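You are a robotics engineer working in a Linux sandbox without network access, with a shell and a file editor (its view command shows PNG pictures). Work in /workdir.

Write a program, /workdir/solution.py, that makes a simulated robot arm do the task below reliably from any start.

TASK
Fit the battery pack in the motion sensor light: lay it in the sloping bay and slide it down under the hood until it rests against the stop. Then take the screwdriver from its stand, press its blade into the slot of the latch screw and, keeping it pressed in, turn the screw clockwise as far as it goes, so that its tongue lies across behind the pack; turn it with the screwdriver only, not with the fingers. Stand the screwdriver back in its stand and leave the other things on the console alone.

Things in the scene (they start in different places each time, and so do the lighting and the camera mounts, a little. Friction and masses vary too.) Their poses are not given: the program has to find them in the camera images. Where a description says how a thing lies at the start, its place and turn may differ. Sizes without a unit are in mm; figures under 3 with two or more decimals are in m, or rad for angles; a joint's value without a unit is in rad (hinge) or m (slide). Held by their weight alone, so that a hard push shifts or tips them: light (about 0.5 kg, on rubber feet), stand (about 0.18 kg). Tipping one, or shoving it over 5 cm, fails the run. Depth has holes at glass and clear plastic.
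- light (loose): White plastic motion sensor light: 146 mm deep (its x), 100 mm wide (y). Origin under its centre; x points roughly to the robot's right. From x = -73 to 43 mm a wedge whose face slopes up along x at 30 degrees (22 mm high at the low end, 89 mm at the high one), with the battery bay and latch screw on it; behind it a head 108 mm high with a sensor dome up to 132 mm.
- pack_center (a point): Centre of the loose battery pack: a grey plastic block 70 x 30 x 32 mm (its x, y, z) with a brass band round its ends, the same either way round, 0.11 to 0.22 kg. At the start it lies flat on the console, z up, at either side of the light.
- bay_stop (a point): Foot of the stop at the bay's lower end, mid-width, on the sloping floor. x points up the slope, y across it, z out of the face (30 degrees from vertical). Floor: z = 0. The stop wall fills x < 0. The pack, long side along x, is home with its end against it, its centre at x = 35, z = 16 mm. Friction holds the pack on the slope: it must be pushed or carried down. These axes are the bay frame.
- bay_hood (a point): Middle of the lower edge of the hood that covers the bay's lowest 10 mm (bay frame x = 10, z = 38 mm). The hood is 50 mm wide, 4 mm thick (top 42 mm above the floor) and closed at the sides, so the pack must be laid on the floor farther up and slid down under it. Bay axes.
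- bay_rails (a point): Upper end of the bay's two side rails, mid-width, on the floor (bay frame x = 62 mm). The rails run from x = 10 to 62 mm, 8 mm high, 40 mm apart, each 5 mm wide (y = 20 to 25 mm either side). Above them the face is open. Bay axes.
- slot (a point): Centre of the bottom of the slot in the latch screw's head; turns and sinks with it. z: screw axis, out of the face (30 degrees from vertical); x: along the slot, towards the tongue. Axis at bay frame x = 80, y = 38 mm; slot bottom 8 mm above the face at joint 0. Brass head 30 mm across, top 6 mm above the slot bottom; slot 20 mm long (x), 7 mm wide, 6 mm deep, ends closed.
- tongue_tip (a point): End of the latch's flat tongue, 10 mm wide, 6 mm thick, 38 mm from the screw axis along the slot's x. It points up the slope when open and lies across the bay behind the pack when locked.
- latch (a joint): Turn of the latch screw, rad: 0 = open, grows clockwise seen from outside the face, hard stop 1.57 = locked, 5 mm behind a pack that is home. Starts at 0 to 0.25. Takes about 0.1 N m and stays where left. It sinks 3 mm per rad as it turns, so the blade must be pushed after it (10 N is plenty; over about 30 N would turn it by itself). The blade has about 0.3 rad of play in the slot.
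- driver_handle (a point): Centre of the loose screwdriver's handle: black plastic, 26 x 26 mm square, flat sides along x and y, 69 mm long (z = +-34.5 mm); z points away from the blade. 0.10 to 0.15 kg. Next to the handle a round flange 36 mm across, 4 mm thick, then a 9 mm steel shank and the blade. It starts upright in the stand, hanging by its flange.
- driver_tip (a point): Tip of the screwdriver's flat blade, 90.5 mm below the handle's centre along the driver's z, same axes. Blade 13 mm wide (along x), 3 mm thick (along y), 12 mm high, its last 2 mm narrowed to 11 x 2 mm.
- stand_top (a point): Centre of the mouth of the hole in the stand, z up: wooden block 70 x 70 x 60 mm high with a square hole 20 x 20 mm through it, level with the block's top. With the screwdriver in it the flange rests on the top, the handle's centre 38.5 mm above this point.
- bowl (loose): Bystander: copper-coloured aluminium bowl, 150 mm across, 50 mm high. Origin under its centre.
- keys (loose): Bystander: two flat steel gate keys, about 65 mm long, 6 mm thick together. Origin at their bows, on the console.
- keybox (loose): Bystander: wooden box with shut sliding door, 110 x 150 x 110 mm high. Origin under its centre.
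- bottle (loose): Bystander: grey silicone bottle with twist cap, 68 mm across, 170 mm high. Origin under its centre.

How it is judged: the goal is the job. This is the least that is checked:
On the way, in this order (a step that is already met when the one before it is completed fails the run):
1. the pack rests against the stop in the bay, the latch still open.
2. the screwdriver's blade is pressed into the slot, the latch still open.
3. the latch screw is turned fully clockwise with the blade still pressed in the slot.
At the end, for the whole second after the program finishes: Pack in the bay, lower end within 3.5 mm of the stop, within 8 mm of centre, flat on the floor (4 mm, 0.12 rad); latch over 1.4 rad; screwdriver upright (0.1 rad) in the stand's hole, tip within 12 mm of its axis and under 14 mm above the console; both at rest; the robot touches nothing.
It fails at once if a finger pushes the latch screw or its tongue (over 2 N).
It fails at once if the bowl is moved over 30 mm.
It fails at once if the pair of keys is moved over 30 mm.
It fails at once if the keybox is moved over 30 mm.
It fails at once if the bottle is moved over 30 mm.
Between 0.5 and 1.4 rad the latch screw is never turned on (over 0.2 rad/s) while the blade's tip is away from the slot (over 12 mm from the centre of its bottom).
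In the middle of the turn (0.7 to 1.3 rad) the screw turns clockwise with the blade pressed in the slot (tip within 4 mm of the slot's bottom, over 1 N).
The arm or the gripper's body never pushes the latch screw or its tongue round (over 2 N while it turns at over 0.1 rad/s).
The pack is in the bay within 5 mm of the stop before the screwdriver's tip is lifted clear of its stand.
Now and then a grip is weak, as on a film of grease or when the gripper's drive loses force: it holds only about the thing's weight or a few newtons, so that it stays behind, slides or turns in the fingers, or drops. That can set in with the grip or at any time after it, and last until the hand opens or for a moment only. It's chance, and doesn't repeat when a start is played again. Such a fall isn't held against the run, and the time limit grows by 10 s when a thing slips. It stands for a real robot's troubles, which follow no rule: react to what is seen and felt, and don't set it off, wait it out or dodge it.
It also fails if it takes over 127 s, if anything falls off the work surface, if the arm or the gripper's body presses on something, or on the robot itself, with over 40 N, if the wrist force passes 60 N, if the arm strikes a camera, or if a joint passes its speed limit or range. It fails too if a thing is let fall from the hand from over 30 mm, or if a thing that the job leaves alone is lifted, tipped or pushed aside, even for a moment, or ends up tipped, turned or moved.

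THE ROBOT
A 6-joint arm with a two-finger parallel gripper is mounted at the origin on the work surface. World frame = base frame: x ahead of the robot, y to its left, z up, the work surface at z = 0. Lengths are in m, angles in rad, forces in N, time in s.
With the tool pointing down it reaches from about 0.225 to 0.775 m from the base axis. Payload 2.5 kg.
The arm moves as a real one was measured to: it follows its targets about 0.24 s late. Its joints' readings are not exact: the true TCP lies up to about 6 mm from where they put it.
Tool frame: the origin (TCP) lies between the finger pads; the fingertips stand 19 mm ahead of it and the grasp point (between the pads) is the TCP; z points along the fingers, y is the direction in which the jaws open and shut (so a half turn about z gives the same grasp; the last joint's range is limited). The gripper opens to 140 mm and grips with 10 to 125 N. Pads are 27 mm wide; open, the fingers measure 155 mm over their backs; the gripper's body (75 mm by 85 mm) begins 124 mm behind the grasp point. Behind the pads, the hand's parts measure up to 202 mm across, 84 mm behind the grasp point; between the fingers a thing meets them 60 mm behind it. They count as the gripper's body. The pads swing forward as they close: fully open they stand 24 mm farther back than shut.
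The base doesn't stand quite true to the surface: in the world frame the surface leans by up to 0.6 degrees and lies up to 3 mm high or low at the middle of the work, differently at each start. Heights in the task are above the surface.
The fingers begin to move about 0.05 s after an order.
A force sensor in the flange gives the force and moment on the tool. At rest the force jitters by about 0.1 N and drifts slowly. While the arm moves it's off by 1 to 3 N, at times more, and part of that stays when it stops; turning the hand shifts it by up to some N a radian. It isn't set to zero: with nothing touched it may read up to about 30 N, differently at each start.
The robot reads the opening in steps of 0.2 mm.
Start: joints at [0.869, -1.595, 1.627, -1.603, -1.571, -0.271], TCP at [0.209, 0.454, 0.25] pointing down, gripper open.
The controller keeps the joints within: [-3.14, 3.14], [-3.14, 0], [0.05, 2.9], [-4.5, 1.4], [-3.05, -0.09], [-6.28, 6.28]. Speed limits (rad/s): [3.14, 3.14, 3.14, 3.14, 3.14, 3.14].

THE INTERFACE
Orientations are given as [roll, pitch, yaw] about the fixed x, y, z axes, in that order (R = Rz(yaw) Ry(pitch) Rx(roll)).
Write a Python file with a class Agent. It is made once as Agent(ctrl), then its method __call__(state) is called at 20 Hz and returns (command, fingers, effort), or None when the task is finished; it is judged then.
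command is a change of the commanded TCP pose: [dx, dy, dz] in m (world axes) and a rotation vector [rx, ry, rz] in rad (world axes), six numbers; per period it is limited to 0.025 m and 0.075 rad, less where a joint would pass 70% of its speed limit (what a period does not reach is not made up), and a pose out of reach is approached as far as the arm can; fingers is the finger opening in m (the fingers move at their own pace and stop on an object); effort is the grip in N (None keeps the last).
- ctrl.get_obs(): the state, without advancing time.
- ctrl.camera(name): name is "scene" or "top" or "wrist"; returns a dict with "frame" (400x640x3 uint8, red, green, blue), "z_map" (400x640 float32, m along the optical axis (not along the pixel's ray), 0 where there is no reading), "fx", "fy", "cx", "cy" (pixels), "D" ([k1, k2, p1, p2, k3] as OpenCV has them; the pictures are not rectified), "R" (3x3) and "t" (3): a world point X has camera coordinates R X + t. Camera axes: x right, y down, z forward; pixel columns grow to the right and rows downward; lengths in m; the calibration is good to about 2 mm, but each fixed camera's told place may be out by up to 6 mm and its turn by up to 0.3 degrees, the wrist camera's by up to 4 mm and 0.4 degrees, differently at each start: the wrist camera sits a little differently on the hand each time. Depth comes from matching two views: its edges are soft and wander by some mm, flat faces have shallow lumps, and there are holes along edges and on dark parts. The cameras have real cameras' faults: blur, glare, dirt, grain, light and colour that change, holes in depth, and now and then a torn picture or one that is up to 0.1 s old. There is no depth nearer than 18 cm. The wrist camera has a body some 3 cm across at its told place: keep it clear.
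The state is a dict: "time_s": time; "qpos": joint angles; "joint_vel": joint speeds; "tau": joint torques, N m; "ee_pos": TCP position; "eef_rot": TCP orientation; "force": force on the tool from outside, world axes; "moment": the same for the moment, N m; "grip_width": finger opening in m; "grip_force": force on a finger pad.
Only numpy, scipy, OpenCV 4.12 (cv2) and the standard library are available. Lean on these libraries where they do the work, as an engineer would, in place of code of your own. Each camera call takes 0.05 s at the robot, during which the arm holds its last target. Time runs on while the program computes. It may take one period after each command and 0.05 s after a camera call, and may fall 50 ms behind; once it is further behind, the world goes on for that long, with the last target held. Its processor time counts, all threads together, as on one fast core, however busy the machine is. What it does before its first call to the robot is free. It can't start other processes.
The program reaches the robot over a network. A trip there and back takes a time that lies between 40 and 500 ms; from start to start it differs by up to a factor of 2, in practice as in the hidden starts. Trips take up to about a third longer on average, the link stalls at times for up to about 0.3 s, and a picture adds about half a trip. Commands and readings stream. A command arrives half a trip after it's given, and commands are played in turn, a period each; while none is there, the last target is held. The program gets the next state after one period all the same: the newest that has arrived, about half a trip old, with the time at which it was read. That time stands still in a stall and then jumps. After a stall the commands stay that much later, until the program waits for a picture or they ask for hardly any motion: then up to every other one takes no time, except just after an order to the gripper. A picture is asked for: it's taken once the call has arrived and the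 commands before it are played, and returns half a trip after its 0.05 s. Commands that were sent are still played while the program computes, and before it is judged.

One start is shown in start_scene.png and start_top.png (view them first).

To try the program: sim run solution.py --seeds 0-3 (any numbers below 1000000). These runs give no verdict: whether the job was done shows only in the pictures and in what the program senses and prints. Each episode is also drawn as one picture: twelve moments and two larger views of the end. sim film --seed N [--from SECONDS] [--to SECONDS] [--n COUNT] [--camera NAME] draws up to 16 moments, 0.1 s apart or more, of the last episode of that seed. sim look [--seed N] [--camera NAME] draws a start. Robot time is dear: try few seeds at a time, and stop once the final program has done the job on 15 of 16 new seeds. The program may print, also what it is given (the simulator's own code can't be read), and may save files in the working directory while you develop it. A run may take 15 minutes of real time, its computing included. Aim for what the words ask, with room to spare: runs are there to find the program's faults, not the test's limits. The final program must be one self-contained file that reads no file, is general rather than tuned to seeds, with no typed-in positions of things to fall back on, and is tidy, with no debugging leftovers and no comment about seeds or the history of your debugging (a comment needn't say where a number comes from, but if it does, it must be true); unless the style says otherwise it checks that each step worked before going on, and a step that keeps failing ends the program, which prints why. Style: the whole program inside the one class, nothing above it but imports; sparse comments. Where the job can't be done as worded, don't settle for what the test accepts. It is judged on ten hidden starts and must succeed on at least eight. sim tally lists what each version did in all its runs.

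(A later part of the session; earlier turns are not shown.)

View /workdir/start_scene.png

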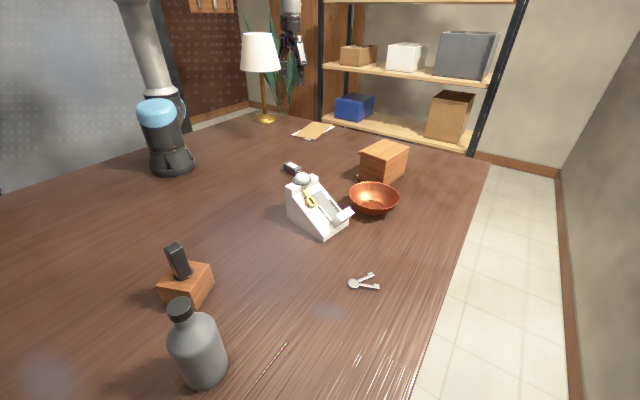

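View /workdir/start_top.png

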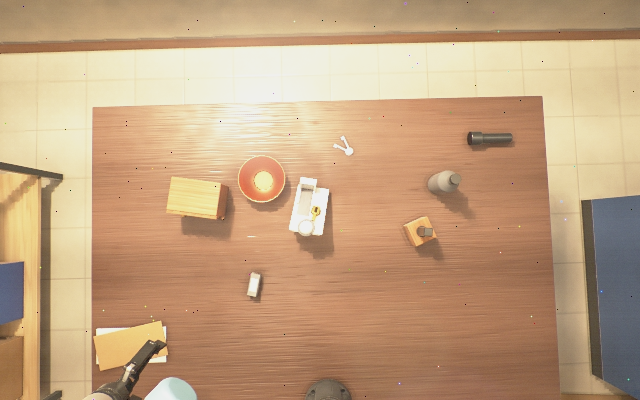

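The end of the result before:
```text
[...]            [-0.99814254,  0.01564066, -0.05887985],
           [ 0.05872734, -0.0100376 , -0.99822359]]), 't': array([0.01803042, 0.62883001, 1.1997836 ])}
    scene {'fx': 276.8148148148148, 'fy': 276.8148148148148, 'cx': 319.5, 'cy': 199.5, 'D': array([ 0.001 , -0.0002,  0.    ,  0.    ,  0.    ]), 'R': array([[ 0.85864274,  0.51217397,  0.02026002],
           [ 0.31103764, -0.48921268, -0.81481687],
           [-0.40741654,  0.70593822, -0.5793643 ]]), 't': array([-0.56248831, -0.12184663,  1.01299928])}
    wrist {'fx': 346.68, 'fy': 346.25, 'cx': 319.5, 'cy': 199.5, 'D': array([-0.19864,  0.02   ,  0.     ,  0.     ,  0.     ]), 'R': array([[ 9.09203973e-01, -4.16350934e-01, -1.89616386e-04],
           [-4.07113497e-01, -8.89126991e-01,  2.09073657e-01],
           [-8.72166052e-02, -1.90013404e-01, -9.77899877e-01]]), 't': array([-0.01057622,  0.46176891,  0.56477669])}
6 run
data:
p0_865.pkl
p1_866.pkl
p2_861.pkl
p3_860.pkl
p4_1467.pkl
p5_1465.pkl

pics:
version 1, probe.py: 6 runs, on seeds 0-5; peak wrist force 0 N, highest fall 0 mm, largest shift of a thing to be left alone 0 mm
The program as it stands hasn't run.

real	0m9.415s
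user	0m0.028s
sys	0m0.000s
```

```bash
cd /workdir; cat > v.py <<'E'
import pickle,glob,numpy as np,cv2
ds=[pickle.load(open(f,'rb')) for f in sorted(glob.glob('data/p*.pkl'))]
rows=[]
for d in ds:
    print(d['top']['t'])
im=[cv2.resize(d['top']['frame'][60:400,60:600,::-1],None,fx=1.5,fy=1.5,interpolation=cv2.INTER_CUBIC) for d in ds]
cv2.imwrite('a.png',np.vstack([np.hstack(im[i:i+2]) for i in (0,2,4)]))
def hm(c):
    v,u=np.mgrid[:400,:640]
    K=np.array([[c['fx'],0,c['cx']],[0,c['fy'],c['cy']],[0,0,1]])
    n=cv2.undistortPoints(np.dstack([u,v]).reshape(-1,1,2).astype(float),K,c['D']).reshape(400,640,2)
    P=np.dstack([n,np.ones((400,640))])*c['z_map'][...,None]
    return (P-c['t'])@c['R']
im=[]
for d in ds:
    X=hm(d['top']); z=X[...,2]
    a=cv2.applyColorMap(np.clip((z+.02)/.16*255,0,255).astype('u1'),cv2.COLORMAP_TURBO); a[d['top']['z_map']==0]=0
    im.append(cv2.resize(a[60:400,60:600],None,fx=1.5,fy=1.5,interpolation=cv2.INTER_NEAREST))
cv2.imwrite('b.png',np.vstack([np.hstack(im[i:i+2]) for i in (0,2,4)]))
cv2.imwrite('c.png',np.vstack([np.hstack([ds[i]['wrist']['frame'][...,::-1],ds[i]['scene']['frame'][...,::-1]]) for i in (0,1,2)]))
E
python3 v.py
```

View /workdir/a.png

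View /workdir/b.png

View /workdir/c.png

```text
[-0.00427231  0.64409111  1.2064076 ]
[0.01712913 0.62049918 1.21818741]
[0.0099108  0.64202558 1.18724099]
[0.03275685 0.63762273 1.20544032]
[0.01803042 0.62883001 1.1997836 ]
[0.01824629 0.64433017 1.20772799]
```

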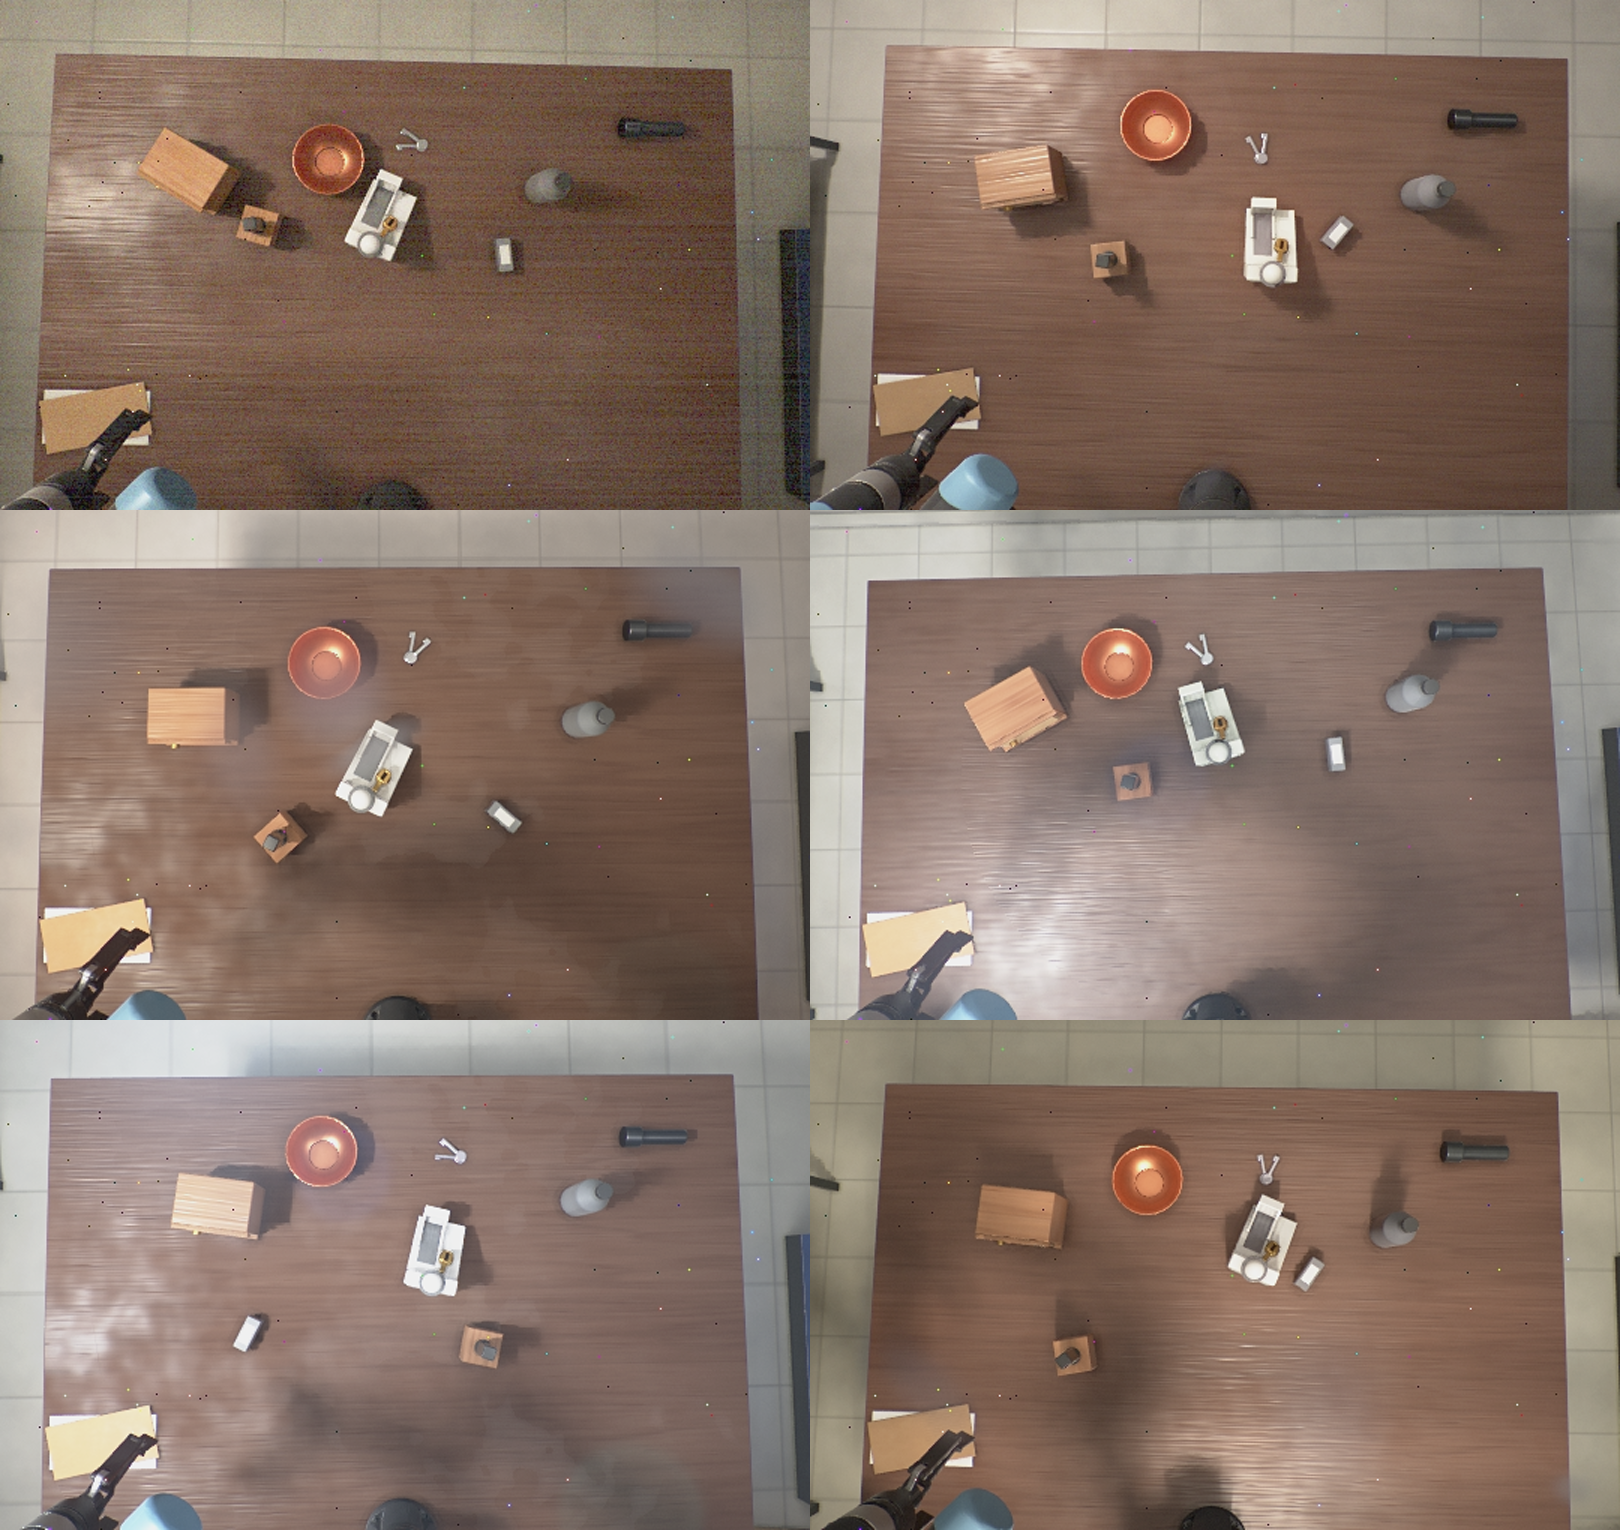

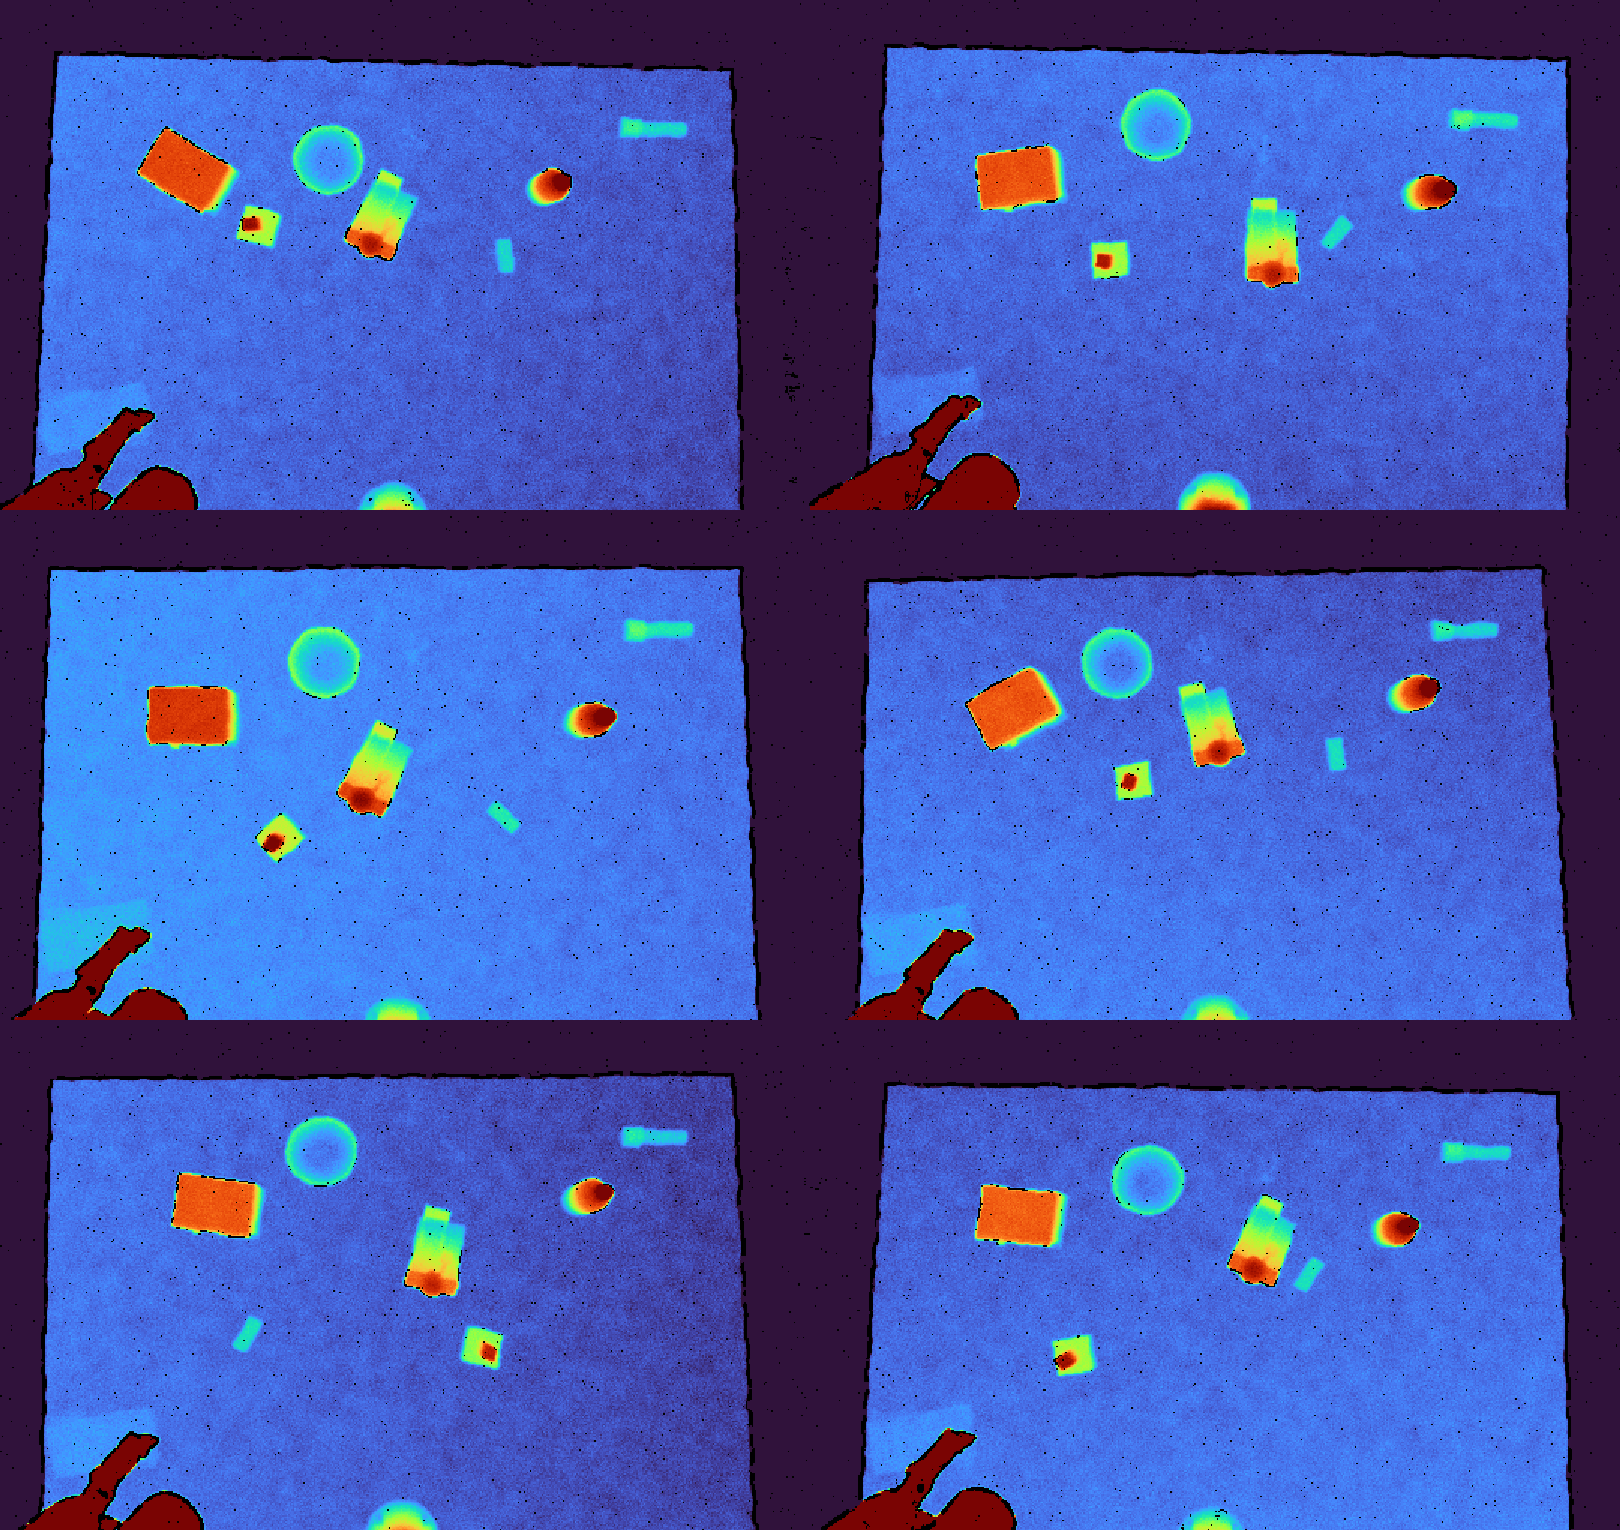

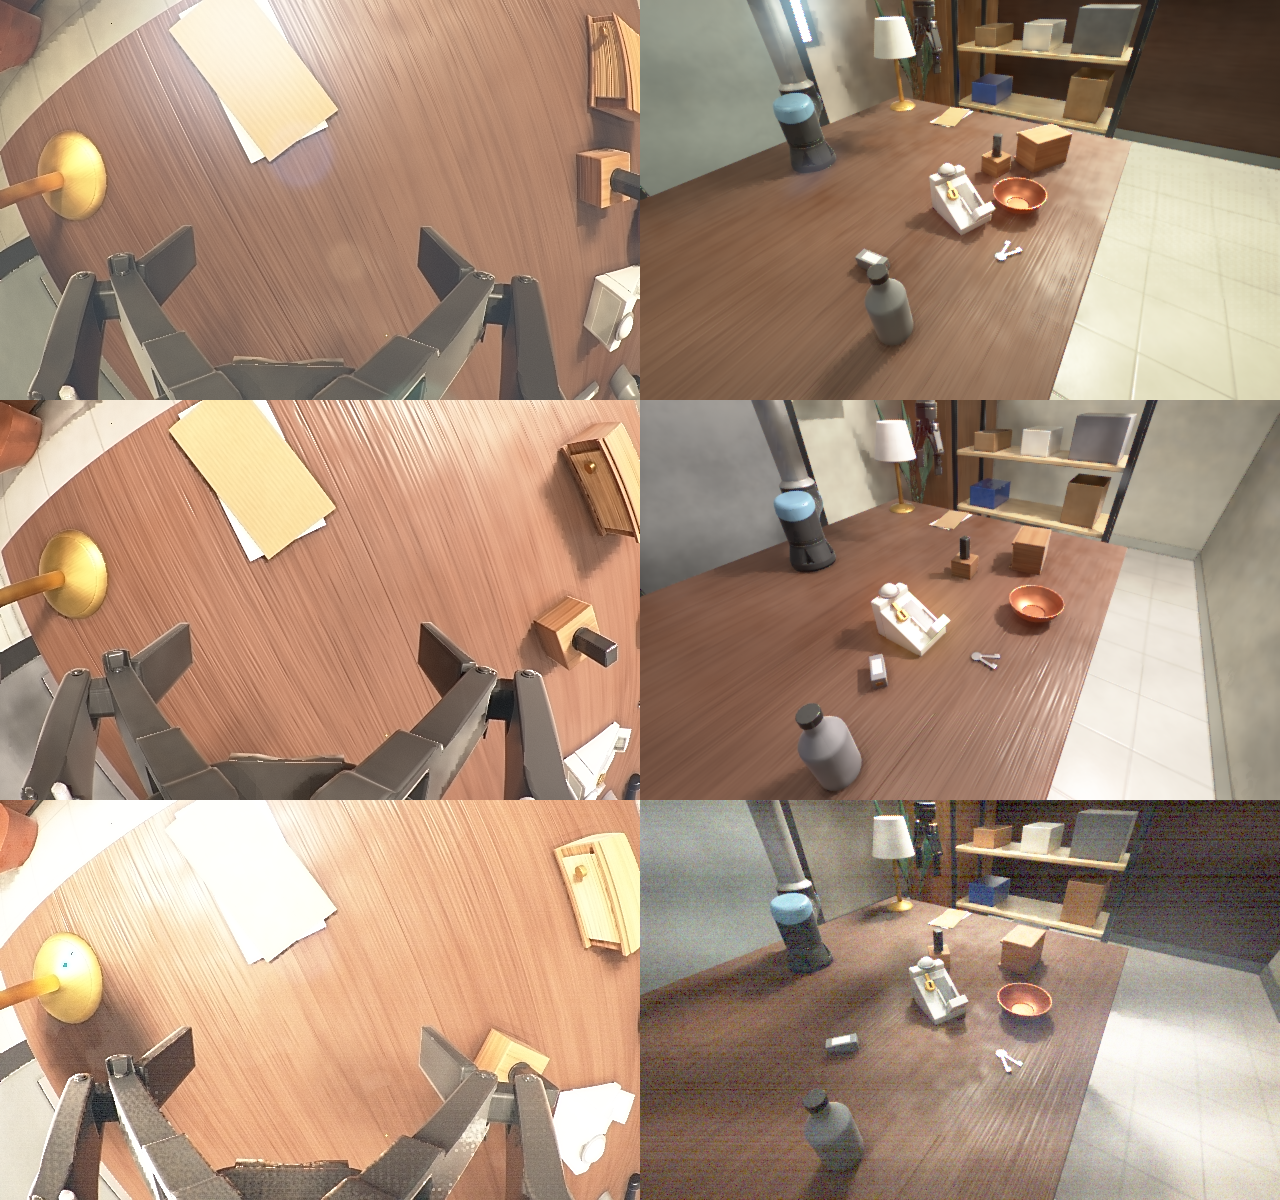

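```bash
cd /workdir; cat > k.py <<'E'
import pickle,glob,numpy as np,cv2
from scipy.spatial.transform import Rotation as Ro
np.set_printoptions(precision=4,suppress=True)
ds=[pickle.load(open(f,'rb')) for f in sorted(glob.glob('data/p*.pkl'))]
d=ds[0];st=d['st'];Rt=Ro.from_euler('xyz',st['eef_rot']).as_matrix();c=d['wrist']
print('cam in tool',Rt.T@(-c['R'].T@c['t']-st['ee_pos']),'\n',Rt.T@c['R'].T)
for n in('top','scene'):print(n,-d[n]['R'].T@d[n]['t'])
def fk(q,D):
    T=np.diag([-1.,-1,1,1])
    for qi,(dd,a,al) in zip(q,D):
        c,s,ca,sa=np.cos(qi),np.sin(qi),np.cos(al),np.sin(al)
        T=T@np.array([[c,-s*ca,s*sa,a*c],[s,c*ca,-c*sa,a*s],[0,sa,ca,dd],[0,0,0,1]])
    return T
h=np.pi/2
for D in ([(.1625,0,h),(0,-.425,0),(0,-.3922,0),(.1333,0,h),(.0997,0,-h),(.0996,0,0)],[(.089159,0,h),(0,-.425,0),(0,-.39225,0),(.10915,0,h),(.09465,0,-h),(.0823,0,0)]):
    T=fk(st['qpos'],D);print(T,st['ee_pos'],'\n',T[:3,:3].T@Rt)
im=[]
for d in ds[:3]:
    z=d['wrist']['z_map']
    a=cv2.applyColorMap(np.clip((z-.15)/.45*255,0,255).astype('u1'),cv2.COLORMAP_TURBO); a[z==0]=0
    im.append(np.hstack([a,d['wrist']['frame'][...,::-1]]))
cv2.imwrite('a.png',np.vstack(im))
E
python3 k.py
```

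View /workdir/a.png

```text
cam in tool [ 0.0696  0.0099 -0.2055] 
 [[ 0.0014 -0.9779 -0.2091]
 [ 1.      0.0014  0.0001]
 [ 0.0002 -0.2091  0.9779]]
top [0.5565 0.0273 1.2489]
scene [ 0.9456 -0.4674  0.5007]
[[ 0.9086 -0.4176  0.      0.2093]
 [-0.4176 -0.9086  0.      0.4538]
 [ 0.     -0.     -1.      0.475 ]
 [ 0.      0.      0.      1.    ]] [0.2088 0.4543 0.2502] 
 [[ 0.  1. -0.]
 [-1.  0. -0.]
 [-0.  0.  1.]]
[[ 0.9086 -0.4176  0.      0.2245]
 [-0.4176 -0.9086  0.      0.4344]
 [ 0.     -0.     -1.      0.4189]
 [ 0.      0.      0.      1.    ]] [0.2088 0.4543 0.2502] 
 [[ 0.  1. -0.]
 [-1.  0. -0.]
 [-0.  0.  1.]]
```

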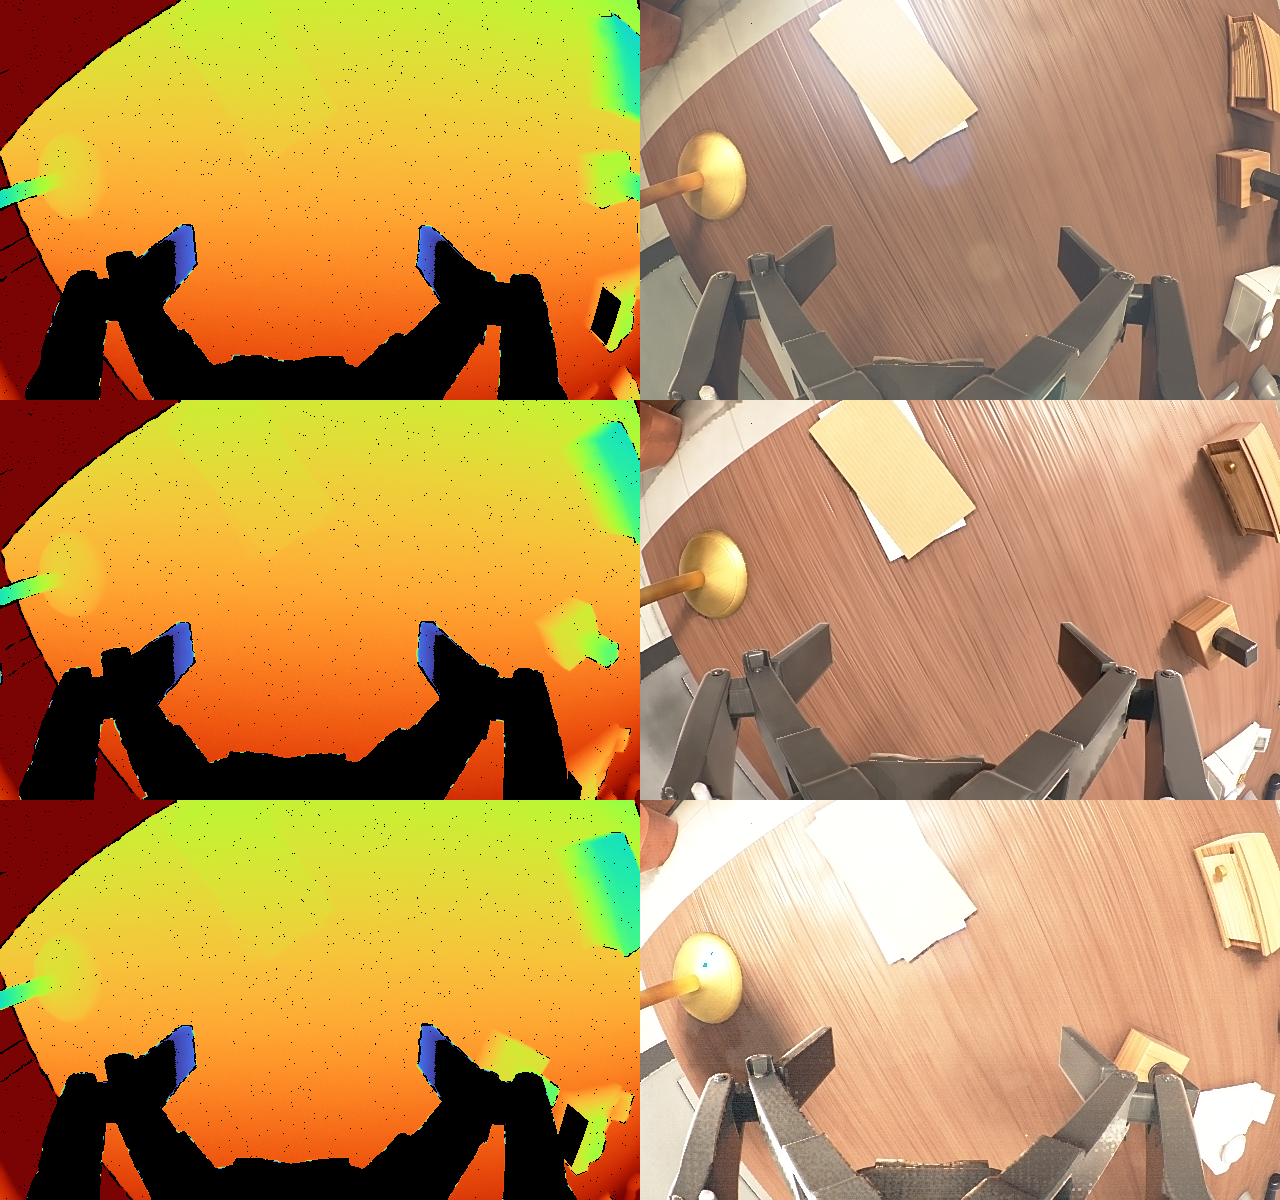

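```bash
cd /workdir; cat > probe2.py <<'E'
import numpy as np, pickle, os, cv2
from scipy.spatial.transform import Rotation as Ro
from scipy import ndimage as ndi
def cloud(c):
    v,u=np.mgrid[:400,:640]
    K=np.array([[c['fx'],0,c['cx']],[0,c['fy'],c['cy']],[0,0,1]])
    n=cv2.undistortPoints(np.dstack([u,v]).reshape(-1,1,2).astype(float),K,c['D']).reshape(400,640,2)
    P=np.dstack([n,np.ones((400,640))])*c['z_map'][...,None]
    return (P-c['t'])@c['R']
def detect(c):
    X=cloud(c); ok=(c['z_map']>0)&(X[...,0]>.2)&(X[...,0]<.85)&(abs(X[...,1])<.5)
    P=X[ok&(abs(X[...,2])<.015)][::7]
    for th in(.008,.005,.004):
        w=np.linalg.lstsq(np.c_[P[:,:2],np.ones(len(P))],P[:,2],rcond=None)[0]
        P=P[abs(P[:,:2]@w[:2]+w[2]-P[:,2])<th]
    h=X[...,2]-X[...,:2]@w[:2]-w[2]
    L,n=ndi.label(ndi.binary_opening(ndi.binary_closing(ok&(h>.02)&(h<.2))))
    out={}
    for i in range(1,n+1):
        m=(L==i)&ok&(h>.02)
        if m.sum()<60: continue
        p=X[m];hh=h[m]
        (cx,cy),(a,b),an=cv2.minAreaRect((p[:,:2]*1000).astype('f4'))
        an=np.radians(an)
        if a<b:a,b,an=b,a,an+np.pi/2
        top=np.percentile(hh,99)
        if top<.04 and 55<a<85: out['pack']=(np.array([cx,cy])/1000,an)
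        if .12<top<.14 and a<100: out['stand']=(p[hh>.115,:2].mean(0),an)
        if .12<top<.14 and a>130:
            d=p[hh>.118,:2].mean(0); q=p[hh>.07]; 
            s=p[(hh>.05)&(hh<.085)]
            u=d-np.array([cx,cy])/1000
            if u@[np.cos(an),np.sin(an)]<0: an+=np.pi
            out['light']=(d-.058*np.array([np.cos(an),np.sin(an)]),an)
    return out
def down(y): return Ro.from_euler('xyz',[np.pi,0,y]).as_matrix()
def Rz(a): return Ro.from_euler('z',a).as_matrix()
class Agent:
    def __init__(s, ctrl):
        s.c=ctrl; s.g=s.run(); s.w=.14; s.e=60; s.log=[]; s.pics=[]
    def __call__(s, st):
        s.st=st
        cmd=next(s.g,None)
        if cmd is None:
            pickle.dump((s.pics,s.log),open('/workdir/data/q_%d.pkl'%int(abs(s.pics[0][2]['t'][0])*1e5),'wb')); return None
        s.log.append((st,s.p.copy(),s.R.copy(),s.w))
        return cmd,s.w,s.e
    def move(s,p,R,v=.35,w=1.3):
        p0,R0=s.p,s.R; rv=Ro.from_matrix(R@R0.T).as_rotvec()
        n=int(max(np.linalg.norm(p-p0)/v,np.linalg.norm(rv)/w)*20)+6
        k=np.minimum(np.minimum(np.arange(1,n+1),np.arange(n,0,-1)),6.);k/=k.sum()
        for f in k:
            s.p=s.p+f*(p-p0); s.R=Ro.from_rotvec(rv*f).as_matrix()@s.R
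            yield np.r_[f*(p-p0),f*rv]
    def wait(s,n):
        for i in range(n): yield np.zeros(6)
    def pic(s,tag,n='wrist'):
        yield from s.wait(14)
        c=s.c.camera(n); st=s.c.get_obs(); s.pics.append((tag,st,c))
        print(tag,st['time_s'],np.round((st['ee_pos']-s.p)*1000,2),np.round(st['qpos'],2),st['force'].round(1))
    def run(s):
        s.p=s.st['ee_pos'].copy(); s.R=Ro.from_euler('xyz',s.st['eef_rot']).as_matrix()
        c=s.c.camera('top'); s.pics.append(('top',s.st,c)); o=detect(c); print(o)
        yield from s.pic('start')
        (x,y),a=o['pack']; a=(a+np.pi/2)%np.pi-np.pi/2
        yield from s.move(np.r_[x,y,.25],down(a))
        s.w=.08
        yield from s.move(np.r_[x,y,.13],down(a))
        yield from s.pic('pack')
        s.w=.14
        yield from s.move(np.r_[x,y,.22],down(a))
        (x,y),a=o['light']; B=Rz(a)@Ro.from_euler('y',-np.pi/6).as_matrix()
        slot=np.r_[x,y,0]+Rz(a)@[.002,.026,.074]
        R=B@np.diag([-1.,1,-1])
        yield from s.move(slot+B[:,2]*.11,R)
        yield from s.pic('l0')
        yield from s.move(slot+B[:,2]*.06,R)
        yield from s.pic('l0n')
        yield from s.move(slot+B[:,2]*.11,R@Rz(-np.pi/2))
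        yield from s.pic('l1')
        yield from s.move(s.p,R@Rz(-np.pi))
        yield from s.pic('l2')
        yield from s.move(s.p+[0,0,.06],R@Rz(-np.pi/2))
        (x,y),a=o['stand']
        yield from s.move(np.r_[x,y,.24],down(0))
        yield from s.move(np.r_[x,y,.17],down(0))
        yield from s.pic('s0')
        yield from s.move(np.r_[x-.06,y,.17],down(0))
        yield from s.pic('s1')
        yield from s.move(np.r_[x+.06,y,.17],down(0))
        yield from s.pic('s2')
        s.w=0
        yield from s.wait(25)
        yield from s.pic('shut')
E
python3 -c "
import probe2,pickle,glob
for f in sorted(glob.glob('data/p*.pkl')): print(probe2.detect(pickle.load(open(f,'rb'))['top']))"
```

```text
{'light': (array([0.62774365, 0.03058581]), np.float64(2.7551143167233305)), 'stand': (array([0.6100039 , 0.28480506]), np.float64(1.3443673135394711)), 'pack': (array([ 0.55678369, -0.23214914]), np.float64(0.15727457607128345))}
{'light': (array([ 0.55680383, -0.10289635]), np.float64(3.1917711483843068)), 'pack': (array([ 0.58270355, -0.24949245]), np.float64(2.538148180611229)), 'stand': (array([0.51579977, 0.22412613]), np.float64(1.6041807030511535))}
{'light': (array([0.54154973, 0.04105134]), np.float64(2.6536928200347067)), 'pack': (array([ 0.44630936, -0.21816019]), np.float64(0.782445383538823)), 'stand': (array([0.41154076, 0.23307298]), np.float64(2.35326714352213))}
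{'light': (array([0.62831671, 0.01166644]), np.float64(3.4593114334827453)), 'pack': (array([ 0.56592249, -0.25676205]), np.float64(0.11414754511562203)), 'stand': (array([0.52029254, 0.16752316]), np.float64(1.6843890688764278))}
{'light': (array([ 0.57908954, -0.07788499]), np.float64(2.862540908774947)), 'pack': (array([0.42305566, 0.31671802]), np.float64(2.5958975638480797)), 'stand': (array([ 0.39149234, -0.1668217 ]), np.float64(1.272856777738936))}
{'light': (array([ 0.61901459, -0.09491402]), np.float64(2.724288360263718)), 'pack': (array([ 0.55758423, -0.19638937]), np.float64(2.5716928916486763)), 'stand': (array([0.38688829, 0.28876997]), np.float64(1.770076743002918))}
```

```bash
cd /workdir; python3 - <<'E'
s=open('probe2.py').read()
s=s.replace("B=Rz(a)@Ro.from_euler('y',-np.pi/6)","B=Rz(a)@Ro.from_euler('y',-np.pi/9)")
s=s.replace("slot+B[:,2]*.11","slot+B[:,2]*.09").replace("slot+B[:,2]*.06","slot+B[:,2]*.05")
s=s.replace("yield from s.move(slot+B[:,2]*.09,R)\n","yield from s.move(slot+B[:,2]*.09+[-.03,0,.05],R)\n        yield from s.move(slot+B[:,2]*.09,R)\n")
s=s.replace("s.move(s.p+[0,0,.06],R@","s.move(s.p+[-.06,0,.08],R@")
open('probe2.py','w').write(s)
E
sim run probe2.py --seeds 0-3; ls data pics
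```

```text
seed 0: ran (26.72 s)
  peaks (forces smoothed over 0.04 s; joint_speed as a share of its limit): {'wrist_N': 1.36, 'joint_speed': 0.61}
  printed:
    {'light': (array([0.54154973, 0.04105134]), np.float64(2.6536928200347067)), 'pack': (array([ 0.44630936, -0.21816019]), np.float64(0.782445383538823)), 'stand': (array([0.41154076, 0.23307298]), np.float64(2.35326714352213))}
    start 1.375 [0. 0. 0.] [ 0.87 -1.59  1.63 -1.6  -1.57 -0.27] [ 3.3  4.6 -7.9]
    pack 5.3917 [ 0.   -0.    0.04] [-0.73 -1.55  1.89 -1.92 -1.57 -1.51] [ 5.7  3.4 -7.6]
    l0 8.8083 [-0.01  0.    0.03] [-0.28 -1.19  1.34 -1.38 -1.5   0.2 ] [ 10.   -8.  -11.3]
    l0n 10.3 [ 0.01 -0.01  0.03] [-0.27 -1.2   1.45 -1.48 -1.5   0.2 ] [ 10.4  -8.4 -10.7]
    l1 12.9083 [ 0.   -0.   -0.01] [-0.28 -1.19  1.34 -1.38 -1.5  -1.37] [ 3.5  5.2 -7.7]
    l2 15.4917 [-0. -0. -0.] [-0.28 -1.19  1.34 -1.38 -1.5  -2.94] [-10.3  -3.6  -4.9]
    s0 19.6917 [ 0.   -0.    0.05] [ 0.23 -1.64  1.87 -1.81 -1.57  0.23] [11.6 -2.7 -7.9]
    s1 21.2583 [ 0.04 -0.    0.  ] [ 0.26 -1.77  1.99 -1.79 -1.57  0.26] [11.2 -3.1 -8.2]
    s2 22.95 [-0.05  0.   -0.  ] [ 0.2  -1.51  1.74 -1.81 -1.57  0.2 ] [11.  -2.8 -8.6]
    shut 25.3083 [-0. -0.  0.] [ 0.2  -1.51  1.74 -1.81 -1.57  0.2 ] [11.1 -3.2 -8.2]
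seed 1: ran (27.99 s)
  peaks (forces smoothed over 0.04 s; joint_speed as a share of its limit): {'wrist_N': 1.54, 'joint_speed': 0.47}
  printed:
    {'light': (array([0.62831671, 0.01166644]), np.float64(3.4593114334827453)), 'pack': (array([ 0.56592249, -0.25676205]), np.float64(0.11414754511562203)), 'stand': (array([0.52029254, 0.16752316]), np.float64(1.6843890688764278))}
    start 1.4667 [0. 0. 0.] [ 0.87 -1.59  1.63 -1.6  -1.57 -0.27] [ 0.6 -4.9 -1.9]
    pack 5.775 [ 0.   -0.    0.05] [-0.64 -1.26  1.55 -1.86 -1.57 -0.76] [-7.1 -5.6 -1.2]
    l0 8.95 [-0.02  0.    0.02] [-0.14 -0.88  0.87 -1.24 -1.72 -0.43] [-3.6 -5.2 -0.7]
    l0n 10.4833 [ 0.01 -0.    0.03] [-0.14 -0.91  1.02 -1.36 -1.72 -0.44] [-2.3 -5.7 -0.4]
    l1 13.1833 [ 0.   -0.01 -0.  ] [-0.14 -0.88  0.87 -1.24 -1.72 -2.  ] [ 4.7  0.3 -4.9]
    l2 15.825 [ 0.   -0.   -0.01] [-0.14 -0.88  0.87 -1.24 -1.72 -3.57] [-1.   8.7 -4.6]
    s0 20.7833 [ 0.   -0.    0.03] [ 0.06 -1.46  1.69 -1.8  -1.57  0.06] [-6.7 -6.4 -1.5]
    s1 22.375 [0.04 0.   0.  ] [ 0.07 -1.59  1.83 -1.81 -1.57  0.07] [-6.8 -5.9 -2. ]
    s2 24.15 [-0.04 -0.01 -0.  ] [ 0.06 -1.32  1.53 -1.78 -1.57  0.06] [-7.1 -5.6 -2.6]
    shut 26.55 [ 0. -0. -0.] [ 0.06 -1.32  1.53 -1.78 -1.57  0.06] [-7.2 -5.5 -2.3]
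seed 2: ran (26.75 s, 0.05 s of it while the program computed)
  peaks (forces smoothed over 0.04 s; joint_speed as a share of its limit): {'wrist_N': 1.38, 'joint_speed': 0.58}
  printed:
    {'light': (array([0.62774365, 0.03058581]), np.float64(2.7551143167233305)), 'stand': (array([0.6100039 , 0.28480506]), np.float64(1.3443673135394711)), 'pack': (array([ 0.55678369, -0.23214914]), np.float64(0.15727457607128345))}
    start 1.35 [0. 0. 0.] [ 0.87 -1.59  1.63 -1.6  -1.57 -0.27] [-0.1 -1.4 -7. ]
    pack 5.5083 [ 0.   -0.    0.04] [-0.62 -1.3   1.6  -1.88 -1.57 -0.78] [-2.9 -3.4 -6.1]
    l0 8.55 [-0.02 -0.    0.03] [-0.24 -0.94  0.96 -1.25 -1.52  0.14] [-3.4 -3.3 -7.1]
    l0n 10.025 [ 0.01 -0.01  0.03] [-0.24 -0.97  1.1  -1.36 -1.52  0.14] [-3.4 -2.8 -6.6]
    l1 12.6583 [ 0.   -0.   -0.01] [-0.24 -0.94  0.96 -1.25 -1.52 -1.43] [ 0.2 -2.1 -8.5]
    l2 15.25 [ 0. -0. -0.] [-0.24 -0.94  0.96 -1.25 -1.52 -3.01] [-1.6  1.9 -8. ]
    s0 19.5667 [0.   0.   0.08] [ 0.24 -1.15  1.3  -1.72 -1.57  0.24] [-2.5 -2.8 -7.2]
    s1 21.1167 [ 0.03 -0.   -0.  ] [ 0.26 -1.28  1.48 -1.77 -1.57  0.26] [-2.4 -3.  -7.2]
    s2 22.8333 [-0.04  0.    0.  ] [ 0.22 -1.01  1.09 -1.64 -1.57  0.22] [-3.8 -4.1 -7.6]
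    shut 25.2917 [ 0.   -0.01  0.  ] [ 0.22 -1.01  1.09 -1.64 -1.57  0.22] [-3.4 -4.2 -7.2]
seed 3: ran (27.1 s)
  peaks (forces smoothed over 0.04 s; joint_speed as a share of its limit): {'wrist_N': 1.37, 'joint_speed': 0.57}
  printed:
    {'light': (array([ 0.55680383, -0.10289635]), np.float64(3.1917711483843068)), 'pack': (array([ 0.58270355, -0.24949245]), np.float64(2.538148180611229)), 'stand': (array([0.51579977, 0.22412613]), np.float64(1.6041807030511535))}
    start 1.3917 [0. 0. 0.] [ 0.87 -1.59  1.63 -1.6  -1.57 -0.27] [2.4 0.5 0.8]
    pack 5.6583 [-0.   -0.    0.05] [-0.62 -1.23  1.51 -1.85 -1.57 -0.01] [ 2.6 -3.3  0.2]
    l0 8.6417 [-0.02 -0.    0.04] [-0.36 -1.05  1.15 -1.34 -1.71 -0.39] [ 2.2 -2.2 -0.7]
    l0n 10.1583 [ 0.01 -0.    0.03] [-0.37 -1.07  1.27 -1.45 -1.71 -0.4 ] [ 3.2 -1.8  0.1]
    l1 12.7833 [ 0.   -0.   -0.01] [-0.36 -1.05  1.15 -1.34 -1.71 -1.96] [ 0.9  0.3 -0.9]
    l2 15.4 [0.01 0.01 0.  ] [-0.36 -1.05  1.15 -1.34 -1.71 -3.53] [-1.7 -1.6  0.4]
    s0 20.0167 [ 0.   -0.    0.04] [ 0.17 -1.42  1.65 -1.8  -1.57  0.17] [ 3.6 -1.4  1.1]
    s1 21.5917 [ 0.04 -0.    0.  ] [ 0.19 -1.55  1.79 -1.81 -1.57  0.19] [ 3.2 -2.7  0.5]
    s2 23.2917 [-0.05 -0.   -0.  ] [ 0.15 -1.29  1.48 -1.77 -1.57  0.15] [ 3.2 -1.7  0.2]
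    shut 25.6833 [ 0. -0. -0.] [ 0.15 -1.29  1.48 -1.77 -1.57  0.15] [ 3.3 -2.   0.2]
seed 0 drawn, picture: /workdir/pics/film_10_0.png
seed 1 drawn, picture: /workdir/pics/film_10_1.png
seed 2 drawn, picture: /workdir/pics/film_10_2.png
seed 3 drawn, picture: /workdir/pics/film_10_3.png
4 run
data:
p0_865.pkl
p1_866.pkl
p2_861.pkl
p3_860.pkl
p4_1467.pkl
p5_1465.pkl
q_1712.pkl
q_3275.pkl
q_427.pkl
q_991.pkl

pics:
film_10_0.png
film_10_1.png
film_10_2.png
film_10_3.png
```

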